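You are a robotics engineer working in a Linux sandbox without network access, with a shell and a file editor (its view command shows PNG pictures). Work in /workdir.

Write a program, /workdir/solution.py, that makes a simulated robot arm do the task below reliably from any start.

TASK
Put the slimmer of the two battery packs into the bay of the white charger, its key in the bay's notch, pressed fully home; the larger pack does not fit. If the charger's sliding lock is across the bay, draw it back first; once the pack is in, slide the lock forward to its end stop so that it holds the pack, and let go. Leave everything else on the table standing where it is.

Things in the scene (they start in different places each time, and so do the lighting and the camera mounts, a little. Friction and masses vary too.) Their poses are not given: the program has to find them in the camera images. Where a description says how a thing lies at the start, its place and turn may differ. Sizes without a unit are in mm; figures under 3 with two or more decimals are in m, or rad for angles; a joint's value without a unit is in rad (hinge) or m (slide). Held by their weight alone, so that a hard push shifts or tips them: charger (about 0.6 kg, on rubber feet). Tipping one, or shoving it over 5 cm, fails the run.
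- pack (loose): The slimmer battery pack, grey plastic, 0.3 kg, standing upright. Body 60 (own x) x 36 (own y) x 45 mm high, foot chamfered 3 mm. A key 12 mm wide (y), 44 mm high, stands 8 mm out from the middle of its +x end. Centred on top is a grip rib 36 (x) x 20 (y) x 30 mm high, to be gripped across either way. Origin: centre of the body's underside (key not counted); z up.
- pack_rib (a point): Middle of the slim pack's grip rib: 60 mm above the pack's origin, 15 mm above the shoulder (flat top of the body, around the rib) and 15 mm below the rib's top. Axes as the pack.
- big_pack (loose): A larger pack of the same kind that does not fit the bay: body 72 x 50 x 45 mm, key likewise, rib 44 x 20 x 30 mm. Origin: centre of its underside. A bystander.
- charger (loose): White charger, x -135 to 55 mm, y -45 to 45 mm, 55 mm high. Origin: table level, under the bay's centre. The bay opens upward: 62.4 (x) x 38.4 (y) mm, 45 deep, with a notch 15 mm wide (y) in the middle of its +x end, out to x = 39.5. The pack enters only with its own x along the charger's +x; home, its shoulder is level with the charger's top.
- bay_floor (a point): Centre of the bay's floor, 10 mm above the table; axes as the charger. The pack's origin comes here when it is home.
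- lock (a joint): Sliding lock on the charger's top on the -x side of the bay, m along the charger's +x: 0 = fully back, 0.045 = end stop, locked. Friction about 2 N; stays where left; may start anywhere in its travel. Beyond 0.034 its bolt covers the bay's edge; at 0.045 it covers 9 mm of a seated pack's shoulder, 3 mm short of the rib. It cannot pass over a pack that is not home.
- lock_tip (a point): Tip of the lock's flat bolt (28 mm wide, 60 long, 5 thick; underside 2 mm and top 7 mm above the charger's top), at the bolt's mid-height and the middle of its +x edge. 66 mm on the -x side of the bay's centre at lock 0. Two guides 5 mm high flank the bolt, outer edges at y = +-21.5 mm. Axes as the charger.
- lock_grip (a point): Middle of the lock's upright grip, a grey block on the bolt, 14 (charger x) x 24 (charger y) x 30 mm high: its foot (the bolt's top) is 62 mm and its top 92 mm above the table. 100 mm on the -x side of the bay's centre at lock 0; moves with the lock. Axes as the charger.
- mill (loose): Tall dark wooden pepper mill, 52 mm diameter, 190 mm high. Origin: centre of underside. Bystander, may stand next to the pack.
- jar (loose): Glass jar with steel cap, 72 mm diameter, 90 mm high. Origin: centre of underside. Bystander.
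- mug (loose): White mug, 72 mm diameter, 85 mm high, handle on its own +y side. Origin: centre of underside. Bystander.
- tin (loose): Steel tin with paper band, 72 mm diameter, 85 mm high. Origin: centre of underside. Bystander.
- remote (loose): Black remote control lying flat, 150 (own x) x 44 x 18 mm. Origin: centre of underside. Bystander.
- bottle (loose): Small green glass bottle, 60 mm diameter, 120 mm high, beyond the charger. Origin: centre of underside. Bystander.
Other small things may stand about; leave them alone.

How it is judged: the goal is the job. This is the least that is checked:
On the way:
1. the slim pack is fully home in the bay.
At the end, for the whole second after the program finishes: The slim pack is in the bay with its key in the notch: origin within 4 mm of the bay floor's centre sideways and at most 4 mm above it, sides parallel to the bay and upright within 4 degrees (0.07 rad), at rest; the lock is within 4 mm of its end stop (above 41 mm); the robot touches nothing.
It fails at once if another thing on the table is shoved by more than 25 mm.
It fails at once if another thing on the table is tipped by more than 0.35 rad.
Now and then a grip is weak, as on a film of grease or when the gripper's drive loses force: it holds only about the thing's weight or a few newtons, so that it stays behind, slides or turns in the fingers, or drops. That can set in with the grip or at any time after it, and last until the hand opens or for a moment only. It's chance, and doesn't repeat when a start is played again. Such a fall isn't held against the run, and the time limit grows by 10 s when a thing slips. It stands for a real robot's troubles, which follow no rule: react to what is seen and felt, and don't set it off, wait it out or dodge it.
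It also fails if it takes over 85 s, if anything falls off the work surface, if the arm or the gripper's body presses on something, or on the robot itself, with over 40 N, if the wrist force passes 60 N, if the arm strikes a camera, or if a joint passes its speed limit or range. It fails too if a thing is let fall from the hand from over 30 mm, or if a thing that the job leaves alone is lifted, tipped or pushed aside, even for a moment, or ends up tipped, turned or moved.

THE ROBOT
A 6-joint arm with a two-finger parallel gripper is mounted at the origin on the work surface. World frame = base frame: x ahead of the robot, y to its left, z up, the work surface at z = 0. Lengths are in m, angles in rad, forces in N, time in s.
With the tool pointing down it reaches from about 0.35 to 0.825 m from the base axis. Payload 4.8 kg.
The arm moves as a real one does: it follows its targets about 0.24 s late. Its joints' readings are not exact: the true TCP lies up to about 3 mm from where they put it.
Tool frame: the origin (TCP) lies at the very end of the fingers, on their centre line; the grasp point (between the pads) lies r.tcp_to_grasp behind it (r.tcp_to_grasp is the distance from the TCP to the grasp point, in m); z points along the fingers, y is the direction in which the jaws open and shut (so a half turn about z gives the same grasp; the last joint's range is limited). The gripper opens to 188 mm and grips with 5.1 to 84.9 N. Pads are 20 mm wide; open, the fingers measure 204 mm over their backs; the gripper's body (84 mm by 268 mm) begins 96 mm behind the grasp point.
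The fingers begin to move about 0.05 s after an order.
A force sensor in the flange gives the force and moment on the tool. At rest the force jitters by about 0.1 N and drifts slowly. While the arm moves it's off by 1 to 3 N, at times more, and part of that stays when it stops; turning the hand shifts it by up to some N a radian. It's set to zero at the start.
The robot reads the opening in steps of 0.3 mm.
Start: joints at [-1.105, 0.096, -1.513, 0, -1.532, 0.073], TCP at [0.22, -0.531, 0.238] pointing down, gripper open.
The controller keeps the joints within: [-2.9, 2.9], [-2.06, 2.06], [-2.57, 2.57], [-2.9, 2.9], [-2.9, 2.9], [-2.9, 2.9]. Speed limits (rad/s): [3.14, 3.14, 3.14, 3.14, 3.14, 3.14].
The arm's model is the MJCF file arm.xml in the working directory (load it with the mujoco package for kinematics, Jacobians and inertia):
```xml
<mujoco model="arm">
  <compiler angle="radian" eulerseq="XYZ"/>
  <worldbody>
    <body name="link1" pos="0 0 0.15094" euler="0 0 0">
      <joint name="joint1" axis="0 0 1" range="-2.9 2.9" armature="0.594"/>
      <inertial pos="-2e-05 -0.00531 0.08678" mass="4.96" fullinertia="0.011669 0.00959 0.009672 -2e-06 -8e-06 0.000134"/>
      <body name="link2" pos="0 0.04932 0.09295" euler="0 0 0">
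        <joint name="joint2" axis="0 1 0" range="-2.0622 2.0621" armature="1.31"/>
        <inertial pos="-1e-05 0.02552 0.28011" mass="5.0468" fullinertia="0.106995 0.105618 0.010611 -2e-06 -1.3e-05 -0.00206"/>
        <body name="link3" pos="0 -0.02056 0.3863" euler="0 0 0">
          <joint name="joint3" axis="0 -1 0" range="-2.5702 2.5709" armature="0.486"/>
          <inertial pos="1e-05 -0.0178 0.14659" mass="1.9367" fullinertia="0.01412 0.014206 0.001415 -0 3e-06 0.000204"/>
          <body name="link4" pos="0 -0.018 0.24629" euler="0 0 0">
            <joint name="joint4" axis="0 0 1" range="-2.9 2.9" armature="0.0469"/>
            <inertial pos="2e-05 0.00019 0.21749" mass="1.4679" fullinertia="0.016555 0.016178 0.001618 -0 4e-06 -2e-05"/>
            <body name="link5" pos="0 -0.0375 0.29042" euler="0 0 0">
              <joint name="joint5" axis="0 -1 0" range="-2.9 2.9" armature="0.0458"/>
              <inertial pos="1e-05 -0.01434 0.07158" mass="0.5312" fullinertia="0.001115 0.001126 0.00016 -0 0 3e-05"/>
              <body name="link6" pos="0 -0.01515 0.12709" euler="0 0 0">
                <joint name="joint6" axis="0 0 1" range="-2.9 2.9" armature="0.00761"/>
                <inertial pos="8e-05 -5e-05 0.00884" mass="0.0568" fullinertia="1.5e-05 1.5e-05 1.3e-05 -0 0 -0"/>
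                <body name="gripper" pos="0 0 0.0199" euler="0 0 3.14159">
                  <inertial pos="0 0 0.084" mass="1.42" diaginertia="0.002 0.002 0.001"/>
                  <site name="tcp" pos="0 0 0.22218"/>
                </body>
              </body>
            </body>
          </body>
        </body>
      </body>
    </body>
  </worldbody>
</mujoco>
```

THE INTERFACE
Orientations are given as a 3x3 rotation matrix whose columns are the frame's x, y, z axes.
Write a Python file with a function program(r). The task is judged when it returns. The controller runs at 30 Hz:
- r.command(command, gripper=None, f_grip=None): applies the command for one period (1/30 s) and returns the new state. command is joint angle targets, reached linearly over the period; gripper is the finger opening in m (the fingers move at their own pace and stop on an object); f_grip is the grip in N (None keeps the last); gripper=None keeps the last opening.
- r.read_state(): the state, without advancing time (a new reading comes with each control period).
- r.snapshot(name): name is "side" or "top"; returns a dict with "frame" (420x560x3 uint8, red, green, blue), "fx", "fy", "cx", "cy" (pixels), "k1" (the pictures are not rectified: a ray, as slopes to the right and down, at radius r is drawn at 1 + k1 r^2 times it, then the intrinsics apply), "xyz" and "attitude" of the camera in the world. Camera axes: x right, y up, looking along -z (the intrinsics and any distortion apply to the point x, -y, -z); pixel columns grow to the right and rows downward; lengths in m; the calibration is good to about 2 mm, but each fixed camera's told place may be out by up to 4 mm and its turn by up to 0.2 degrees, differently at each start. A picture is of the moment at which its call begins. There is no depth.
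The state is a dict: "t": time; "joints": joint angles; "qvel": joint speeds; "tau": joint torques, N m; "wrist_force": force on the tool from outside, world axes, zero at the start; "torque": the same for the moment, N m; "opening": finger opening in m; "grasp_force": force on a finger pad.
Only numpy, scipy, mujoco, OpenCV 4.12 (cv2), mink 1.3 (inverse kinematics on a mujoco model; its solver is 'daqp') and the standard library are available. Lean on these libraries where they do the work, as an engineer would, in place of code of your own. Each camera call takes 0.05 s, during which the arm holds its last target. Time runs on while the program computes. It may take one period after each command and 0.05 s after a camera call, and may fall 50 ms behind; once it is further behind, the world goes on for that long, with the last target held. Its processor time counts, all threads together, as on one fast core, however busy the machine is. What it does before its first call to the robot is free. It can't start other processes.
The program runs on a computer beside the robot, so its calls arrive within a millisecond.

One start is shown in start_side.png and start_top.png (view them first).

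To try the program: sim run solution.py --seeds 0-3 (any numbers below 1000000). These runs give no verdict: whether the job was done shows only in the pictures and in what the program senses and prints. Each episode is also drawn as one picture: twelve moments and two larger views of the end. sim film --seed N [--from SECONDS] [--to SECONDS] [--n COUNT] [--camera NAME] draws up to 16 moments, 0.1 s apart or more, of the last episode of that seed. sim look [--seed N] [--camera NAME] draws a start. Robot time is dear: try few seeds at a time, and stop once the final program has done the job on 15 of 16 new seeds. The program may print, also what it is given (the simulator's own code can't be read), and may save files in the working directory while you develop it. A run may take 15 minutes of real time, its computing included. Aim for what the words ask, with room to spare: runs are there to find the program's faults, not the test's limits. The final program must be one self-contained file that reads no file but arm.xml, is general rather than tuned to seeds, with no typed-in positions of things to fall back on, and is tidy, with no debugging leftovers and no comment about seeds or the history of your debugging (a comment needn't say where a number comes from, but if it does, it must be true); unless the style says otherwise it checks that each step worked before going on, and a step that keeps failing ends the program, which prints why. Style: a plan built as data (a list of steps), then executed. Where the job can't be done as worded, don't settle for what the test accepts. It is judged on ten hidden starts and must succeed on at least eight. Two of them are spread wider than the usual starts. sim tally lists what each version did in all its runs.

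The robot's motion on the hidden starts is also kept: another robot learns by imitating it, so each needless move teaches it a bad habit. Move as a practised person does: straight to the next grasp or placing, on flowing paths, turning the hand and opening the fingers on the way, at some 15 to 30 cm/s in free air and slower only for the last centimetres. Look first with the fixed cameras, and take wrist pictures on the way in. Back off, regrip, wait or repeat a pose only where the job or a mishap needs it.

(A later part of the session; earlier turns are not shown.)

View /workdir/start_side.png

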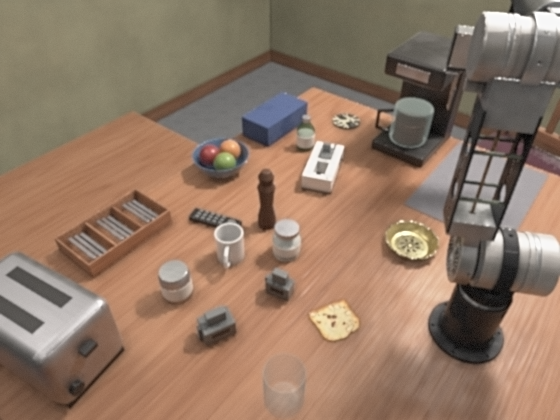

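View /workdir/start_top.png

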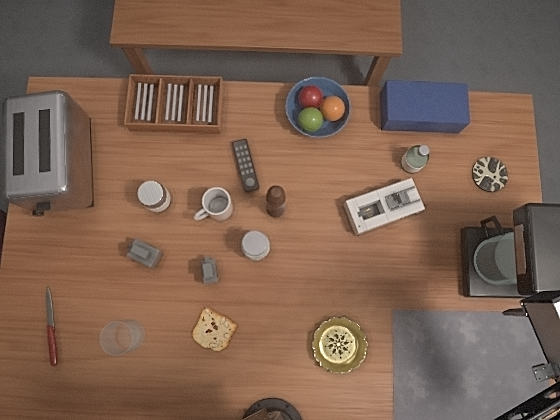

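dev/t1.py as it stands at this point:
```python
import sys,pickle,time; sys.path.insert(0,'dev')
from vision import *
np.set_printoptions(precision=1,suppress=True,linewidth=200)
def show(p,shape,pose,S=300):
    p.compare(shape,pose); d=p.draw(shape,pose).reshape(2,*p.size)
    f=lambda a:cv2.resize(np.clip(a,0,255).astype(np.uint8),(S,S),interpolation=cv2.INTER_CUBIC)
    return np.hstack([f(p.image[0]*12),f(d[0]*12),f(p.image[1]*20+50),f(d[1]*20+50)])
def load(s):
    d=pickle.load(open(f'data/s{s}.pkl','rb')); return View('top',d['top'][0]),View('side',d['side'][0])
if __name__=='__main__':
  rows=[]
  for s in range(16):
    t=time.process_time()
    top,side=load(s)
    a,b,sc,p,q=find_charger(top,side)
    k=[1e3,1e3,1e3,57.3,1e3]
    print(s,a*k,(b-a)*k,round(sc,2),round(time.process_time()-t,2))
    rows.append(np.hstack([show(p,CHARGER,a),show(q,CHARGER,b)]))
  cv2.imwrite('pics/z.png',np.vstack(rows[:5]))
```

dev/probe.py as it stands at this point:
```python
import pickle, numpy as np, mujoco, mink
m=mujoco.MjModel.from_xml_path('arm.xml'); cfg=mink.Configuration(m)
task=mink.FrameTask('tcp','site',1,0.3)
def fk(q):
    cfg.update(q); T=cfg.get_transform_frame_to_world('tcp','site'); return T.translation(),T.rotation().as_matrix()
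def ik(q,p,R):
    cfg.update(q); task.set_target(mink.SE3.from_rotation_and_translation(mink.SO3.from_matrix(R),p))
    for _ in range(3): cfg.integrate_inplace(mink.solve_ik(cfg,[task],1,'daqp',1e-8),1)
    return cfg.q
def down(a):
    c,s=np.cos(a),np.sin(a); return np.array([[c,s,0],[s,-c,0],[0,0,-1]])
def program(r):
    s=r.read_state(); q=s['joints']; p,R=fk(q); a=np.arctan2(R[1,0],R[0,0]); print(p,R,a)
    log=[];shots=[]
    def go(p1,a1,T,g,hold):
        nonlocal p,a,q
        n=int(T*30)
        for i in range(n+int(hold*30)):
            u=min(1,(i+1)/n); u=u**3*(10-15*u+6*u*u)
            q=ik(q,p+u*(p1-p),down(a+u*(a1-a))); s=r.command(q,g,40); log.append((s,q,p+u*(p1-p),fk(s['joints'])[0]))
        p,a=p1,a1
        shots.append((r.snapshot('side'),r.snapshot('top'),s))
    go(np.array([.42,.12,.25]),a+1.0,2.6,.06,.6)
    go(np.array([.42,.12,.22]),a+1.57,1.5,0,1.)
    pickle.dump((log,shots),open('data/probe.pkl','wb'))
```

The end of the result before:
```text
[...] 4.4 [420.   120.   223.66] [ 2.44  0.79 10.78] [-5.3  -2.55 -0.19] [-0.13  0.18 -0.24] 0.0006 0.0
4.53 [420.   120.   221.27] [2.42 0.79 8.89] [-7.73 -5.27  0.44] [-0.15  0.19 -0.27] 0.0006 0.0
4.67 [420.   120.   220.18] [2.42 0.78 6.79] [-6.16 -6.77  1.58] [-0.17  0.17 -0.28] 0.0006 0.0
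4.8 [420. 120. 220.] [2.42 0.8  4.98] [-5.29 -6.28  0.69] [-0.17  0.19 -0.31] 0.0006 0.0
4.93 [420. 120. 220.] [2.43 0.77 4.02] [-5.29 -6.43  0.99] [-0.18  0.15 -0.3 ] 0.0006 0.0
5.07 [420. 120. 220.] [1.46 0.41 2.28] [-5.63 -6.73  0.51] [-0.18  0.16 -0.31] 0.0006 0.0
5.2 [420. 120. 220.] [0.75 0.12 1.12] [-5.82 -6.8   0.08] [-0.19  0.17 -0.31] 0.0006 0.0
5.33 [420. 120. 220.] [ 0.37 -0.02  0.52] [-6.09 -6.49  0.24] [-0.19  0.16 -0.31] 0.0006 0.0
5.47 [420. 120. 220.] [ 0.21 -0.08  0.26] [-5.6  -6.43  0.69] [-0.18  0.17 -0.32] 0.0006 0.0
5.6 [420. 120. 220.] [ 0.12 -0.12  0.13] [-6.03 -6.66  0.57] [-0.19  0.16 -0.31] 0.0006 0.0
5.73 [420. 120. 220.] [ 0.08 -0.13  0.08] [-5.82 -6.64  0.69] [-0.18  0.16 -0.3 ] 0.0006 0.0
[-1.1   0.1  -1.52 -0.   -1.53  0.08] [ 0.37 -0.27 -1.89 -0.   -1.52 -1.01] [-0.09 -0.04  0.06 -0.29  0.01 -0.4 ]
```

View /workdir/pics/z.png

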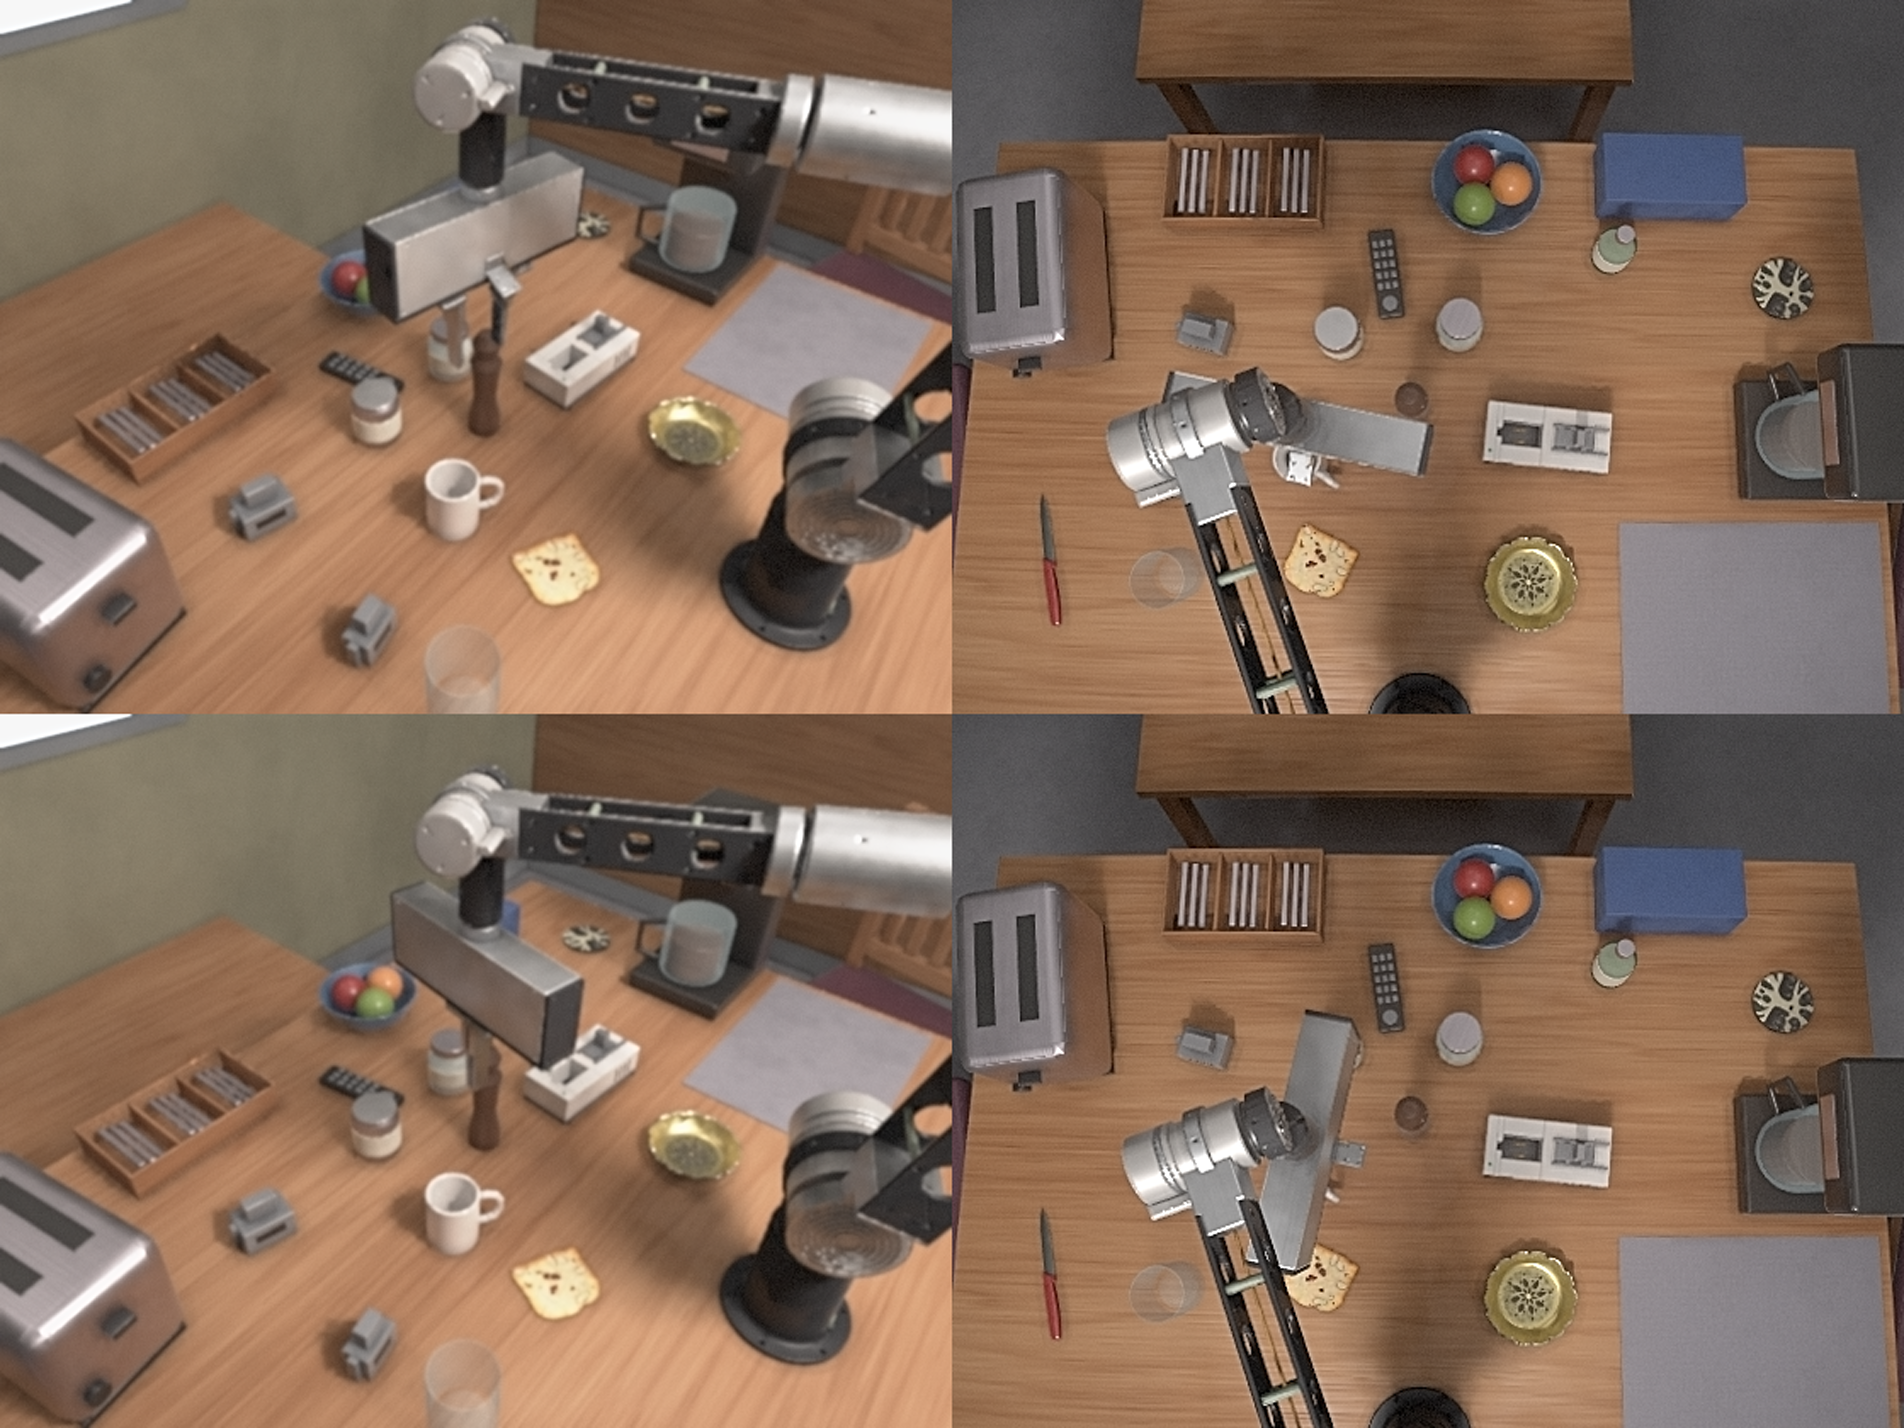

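```bash
cd /workdir; cat > dev/t6.py <<'E'
from t1 import *
import probe
log,shots=pickle.load(open('data/probe.pkl','rb'))
for s,q,p,pm in log[40::3]: print(round(s['t'],2),(s['joints']-q)*1e3,s['qvel']*100,s['tau'])
ims=[]
for a,b,s in shots:
    p,R=probe.fk(s['joints']); row=[]
    for v in (View('side',a),View('top',b)):
        c=v.project(p-R[:,2]*.09).astype(int); f=cv2.resize(v.shot['frame'][c[1]-80:c[1]+80,c[0]-90:c[0]+90,::-1],None,fx=5,fy=5,interpolation=cv2.INTER_CUBIC)
        def poly(P): cv2.polylines(f,[((v.project(P@R.T+p)-c+[90.5,80.5])*5).astype(np.int32)],1,(0,255,0))
        poly(at_height(rectangle(-.042,.042,-.134,.134),-.1075)); h=s['opening']/2
        for k in(-1,1): poly(at_height(rectangle(-.01,.01,k*h,k*(h+.008)),0))
        row.append(f)
    ims.append(np.hstack(row))
cv2.imwrite('pics/z.png',np.vstack(ims))
E
python dev/t6.py
```

View /workdir/pics/z.png

```text
1.37 [-269.1  104.5   76.1    0.4   35.  -107.7] [107.9 -54.8 -40.1  -0.  -14.5  39.4] [  5.1 -17.4  14.4  -1.8  -0.8   0.1]
1.47 [-286.5   72.2   50.7    0.4   28.5 -123.5] [118.7 -43.6 -30.1   0.  -12.9  49. ] [  4.8 -14.7  14.4  -1.8  -0.7   0.2]
1.57 [-290.1   35.3   24.     0.5   18.8 -129.2] [125.3 -29.1 -19.1  -0.1  -9.7  55.3] [  4.4 -12.7  14.5  -1.7  -0.8   0.1]
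1.67 [-278.9   -1.    -1.5    0.5    8.1 -123.9] [126.  -13.1  -7.4  -0.   -5.4  55.8] [  4.2 -11.7  14.6  -1.7  -0.8   0.2]
1.77 [-252.8  -32.   -23.2    0.4   -0.9 -110.3] [124.    0.7   0.6   0.    1.1  52.8] [ 4.1 -6.2 18.3 -1.8 -0.9  0.2]
1.87 [-216.   -58.1  -44.5    0.6   -9.4  -92.3] [105.9  13.2   8.6 -11.4   0.1  45.5] [ 2.3  6.3 26.7 -1.8 -0.1  0.1]
1.97 [-180.2  -71.5  -55.1    0.9  -15.3  -71.8] [92.8 23.  18.2  0.5  5.4 37.3] [ 2.6  5.1 26.  -1.7  0.7  0.2]
2.07 [-143.9  -74.6  -58.1    0.4  -14.8  -52.7] [77.2 27.9 21.6 -0.4  8.5 29.2] [ 3.3  3.5 25.9 -1.7  0.7  0.1]
2.17 [-109.4  -69.9  -55.2    0.4  -12.5  -36.7] [62.4 28.6 22.6  0.1  5.9 21.1] [ 3.5  2.1 25.7 -1.7  0.7  0.2]
2.27 [-78.1 -59.7 -47.8   0.4  -9.9 -24.2] [47.4 26.  20.5  0.1  5.1 14.6] [ 3.4  0.8 25.6 -1.7  0.6  0.1]
2.37 [-51.1 -46.7 -37.8   0.4  -7.  -15.1] [34.3 21.  17.  -0.2  4.2  9.6] [ 3.5 -0.2 25.6 -1.7  0.7  0.1]
2.47 [-29.2 -32.8 -26.6   0.4  -4.5  -8.7] [21.6 17.5 14.4 -0.1  3.3  5.8] [ 3.4 -0.5 25.7 -1.7  0.7  0.2]
2.57 [-14.2 -19.1 -15.5   0.4  -2.4  -4.5] [11.9 12.2 10.  -0.2  1.6  3.3] [ 3.7 -1.2 25.6 -1.8  0.7  0.1]
2.67 [-5.9 -9.7 -7.9  0.3 -1.2 -2. ] [5.3 7.1 5.4 0.2 0.9 1.9] [ 3.9 -1.5 25.7 -1.8  0.7  0.1]
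2.77 [-2.5 -4.7 -3.8  0.3 -0.6 -0.9] [1.9 3.5 2.9 0.  0.  1. ] [ 4.1 -1.3 25.7 -1.9  0.8  0.1]
2.87 [-1.2 -2.2 -1.8  0.3 -0.3 -0.4] [0.7 1.5 1.3 0.  0.2 0.4] [ 4.2 -1.2 25.8 -2.   0.8  0.1]
2.97 [-0.8 -1.  -0.9  0.3 -0.2 -0.1] [ 0.3  0.7  0.6 -0.1  0.3  0.3] [ 4.2 -1.2 25.8 -2.   0.8  0.1]
3.07 [-0.6 -0.4 -0.4  0.3 -0.1 -0.1] [ 0.1  0.4  0.3  0.2  0.  -0. ] [ 4.2 -1.1 25.8 -2.   0.8  0.1]
3.17 [-0.4 -0.2 -0.2  0.3 -0.1 -0. ] [ 0.1  0.2  0.  -0.3  0.1  0.1] [ 4.2 -1.1 25.8 -2.1  0.8  0.2]
3.37 [-0.2 -0.1 -0.   0.3 -0.1  1.3] [ 0.3 -0.1  0.2 -0.   0.  -0.1] [ 4.2 -1.1 25.8 -2.2  0.8  0.1]
3.47 [-0.1 -0.   0.6 -0.2 -0.7 18.1] [-0.2  0.   0.2 -0.8  0.1  0.2] [ 4.3 -1.1 25.8 -1.9  0.8 -0. ]
3.57 [-0.1  0.   2.3 -0.3 -2.2 60.9] [ -0.1  -0.2  -0.1  -0.3   0.4 -12.1] [ 4.4 -1.1 25.  -2.   0.8 -0.2]
3.67 [ -0.1   0.    5.4  -0.3  -4.5 126.1] [  0.3   0.2   0.1  -0.1   1.2 -32.6] [ 4.4 -1.1 22.7 -1.9  0.8 -0.2]
3.77 [ -0.1  -0.    9.9  -0.3  -7.3 205.5] [ -0.1  -0.    0.2  -0.1   2.2 -63.3] [ 4.5 -1.1 18.8 -1.9  0.8 -0.2]
3.87 [ -0.1  -0.1  15.5  -0.3 -10.1 285. ] [  0.1  -0.   -0.1  -0.2   3.8 -97.3] [ 4.4 -1.1 14.  -1.9  0.8 -0.2]
3.97 [ -0.1  -0.2  19.   -0.3 -12.6 353.9] [  -0.1    0.1   -4.5   -0.     4.2 -131.2] [ 4.4 -0.9 14.3 -1.9  0.8 -0.2]
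4.07 [ -0.1  -0.4  20.8  -0.3 -14.4 403.1] [   0.1   -0.    -5.7    0.3    5.7 -158.8] [ 4.4 -0.6 14.2 -1.9  0.8 -0.2]
4.17 [ -0.1  -0.7  21.5  -0.3 -15.3 426.5] [  -0.1    0.1   -6.3    0.1    6.2 -177.3] [ 4.4 -0.  14.2 -1.9  0.8 -0.2]
4.27 [ -0.1  -1.   21.2  -0.3 -15.1 421. ] [  -0.2    0.    -6.3   -0.1    6.7 -185.4] [ 4.5  0.8 14.3 -1.9  0.8 -0.2]
4.37 [ -0.1  -1.2  19.9  -0.3 -14.  383.9] [   0.     1.    -5.6    0.4    6.1 -185.6] [ 4.4 -0.7 14.1 -1.9  0.8 -0.2]
4.47 [ -0.1  -0.7  17.7  -0.3 -11.9 321.8] [  -0.1    0.4   -5.4   -0.1    5.8 -165.5] [ 4.4 -1.3 14.4 -1.9  0.8 -0.1]
4.57 [ -0.1  -0.5  15.1  -0.3  -9.2 246.6] [  -0.     0.1   -4.6    0.1    4.6 -134.5] [ 4.4 -1.3 14.4 -1.9  0.8 -0.2]
4.67 [ -0.1  -0.3  12.4  -0.3  -6.3 165. ] [  -0.2    0.1   -3.5    0.     3.5 -101.1] [ 4.4 -1.3 14.4 -1.9  0.8 -0.1]
4.77 [-0.1 -0.2  9.8 -0.3 -3.6 91. ] [  0.2   0.4  -2.4   0.2   2.5 -66.1] [ 4.4 -1.2 14.4 -1.9  0.8 -0.1]
4.87 [-0.1 -0.1  8.1 -0.3 -1.8 40.7] [ -0.    0.1  -1.4  -0.2   1.4 -36.6] [ 4.4 -1.3 14.4 -1.9  0.8 -0.1]
4.97 [-0.1 -0.1  6.7 -0.3 -0.8 16.1] [ -0.1   0.2  -2.4   0.2   0.5 -15.5] [ 4.4 -1.1 14.  -1.9  0.8 -0.2]
5.07 [-0.1 -0.   4.2 -0.3 -0.4  5.8] [ 0.2 -0.2 -1.9 -0.1  0.5 -6.4] [ 4.6 -1.  14.3 -1.9  0.8 -0.1]
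5.17 [-0.1 -0.   2.4 -0.3 -0.2  1.6] [-0.  -0.2 -1.3  0.   0.3 -2.2] [ 4.6 -1.  14.3 -1.7  0.8 -0.1]
5.27 [-0.1 -0.   1.4 -0.3 -0.1  0.1] [ 0.   0.1 -0.7 -0.  -0.2 -0.9] [ 4.7 -0.9 14.3 -1.7  0.8 -0.2]
5.37 [-0.1 -0.   0.7 -0.3 -0.  -0.3] [-0.1  0.1 -0.6  0.1  0.2 -0.2] [ 4.7 -0.8 14.3 -1.7  0.8 -0.2]
5.47 [-0.1 -0.   0.4 -0.3 -0.  -0.4] [-0.1 -0.1 -0.1  0.1  0.   0. ] [ 4.8 -0.7 14.3 -1.6  0.8 -0.1]
5.57 [-0.1 -0.   0.2 -0.3  0.  -0.4] [ 0.1  0.1 -0.3 -0.   0.  -0.1] [ 4.9 -0.7 14.3 -1.6  0.8 -0.1]
5.67 [-0.1 -0.1  0.1 -0.3  0.  -0.4] [-0.  -0.1 -0.1  0.   0.  -0. ] [ 4.9 -0.6 14.3 -1.5  0.8 -0.1]
5.77 [-0.1 -0.   0.1 -0.3  0.  -0.4] [ 0.   0.3 -0.2  0.   0.1  0.2] [ 5.  -0.6 14.3 -1.5  0.8 -0.1]
```

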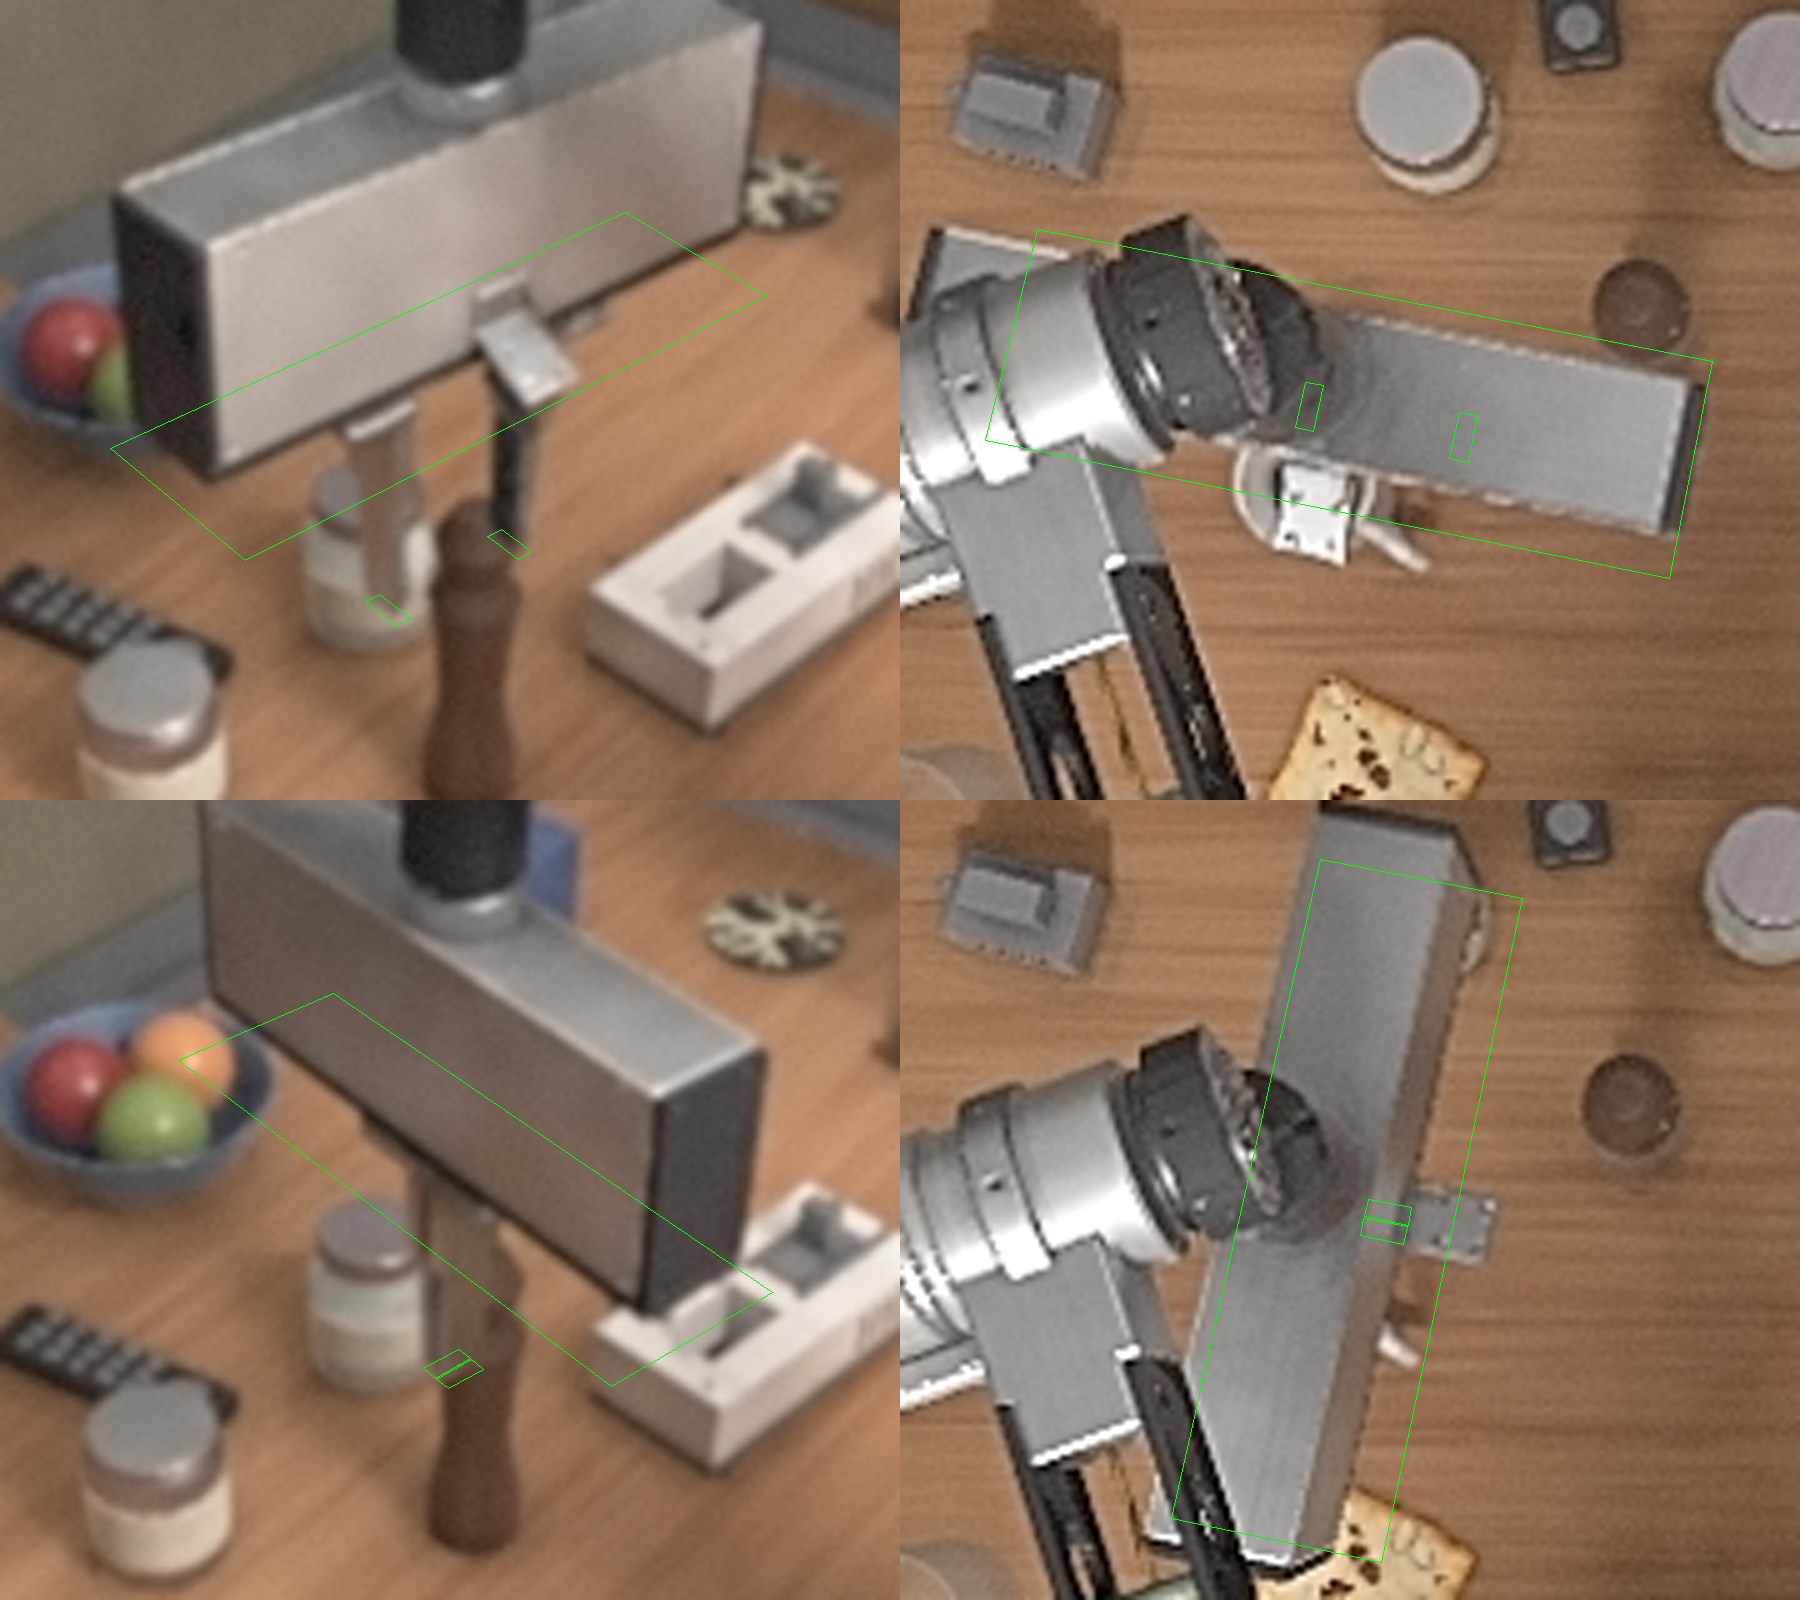

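```bash
cd /workdir; cat > dev/t7.py <<'E'
from t1 import *
from scipy.optimize import least_squares
log,shots=pickle.load(open('data/probe.pkl','rb'))
Q=np.array([l[1] for l in log])[:95];M=np.array([l[0]['joints'] for l in log])[:95]
def sim(p,Q):
    d,a,b=p; t=np.arange(len(Q)); U=np.interp(t-d,t,Q); y=z=Q[0]; o=[]
    for u in U: y+=a*(u-y); z+=b*(y-z); o.append(z)
    return np.array(o)
for j in (0,1,2,5):
    r=least_squares(lambda p:sim(p,Q[:,j])-M[:,j],[1,.25,.5]); print(j,r.x*100,np.abs(r.fun).max()*1e3)
top,side=load(3)
ims=[]
for v,w in ((top,np.s_[170:420,380:560]),(side,np.s_[20:270,340:520])):
    f=cv2.resize(v.shot['frame'][w][...,::-1],None,fx=4,fy=4,interpolation=cv2.INTER_CUBIC)
    ims.append(f)
cv2.imwrite('pics/z.png',np.hstack(ims))
# visual hull
ims=[]
for s in (3,14,12,45):
    top,side=load(s); occ=np.ones(GRID.shape[:2],bool); H=np.zeros(GRID.shape[:2])
    for z in np.arange(.02,.41,.02):
        for v in (top,side):
            m=((v.grey>.4)|(v.bright<.4)).astype(np.float32); occ&=v.sample(cv2.morphologyEx(m,cv2.MORPH_CLOSE,np.ones((5,5))),plane(z))>.5
        H[occ]=z
    im=cv2.applyColorMap((H/.4*255).astype(np.uint8)[::-1,::-1].copy(),cv2.COLORMAP_JET); im=cv2.resize(im,None,fx=2.5,fy=2.5,interpolation=0)
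    for g in np.arange(0,1.1,.1): im[int((1.098-g)/.0016),::5]=255
    for g in np.arange(-.5,.51,.1): im[::5,int((.573-g)/.0016)]=255
    ims.append(im)
cv2.imwrite('pics/z2.png',np.vstack([np.hstack(ims[:2]),np.hstack(ims[2:])]))
E
python dev/t7.py
```

View /workdir/pics/z.png

View /workdir/pics/z2.png

```text
0 [330.9  36.4  36.4] 3.7865209754910367
1 [287.5  32.9  32.9] 8.522816133487765
2 [255.   30.7  30.7] 5.718371687001955
5 [293.2  22.4  65.9] 3.4374744601321505
```

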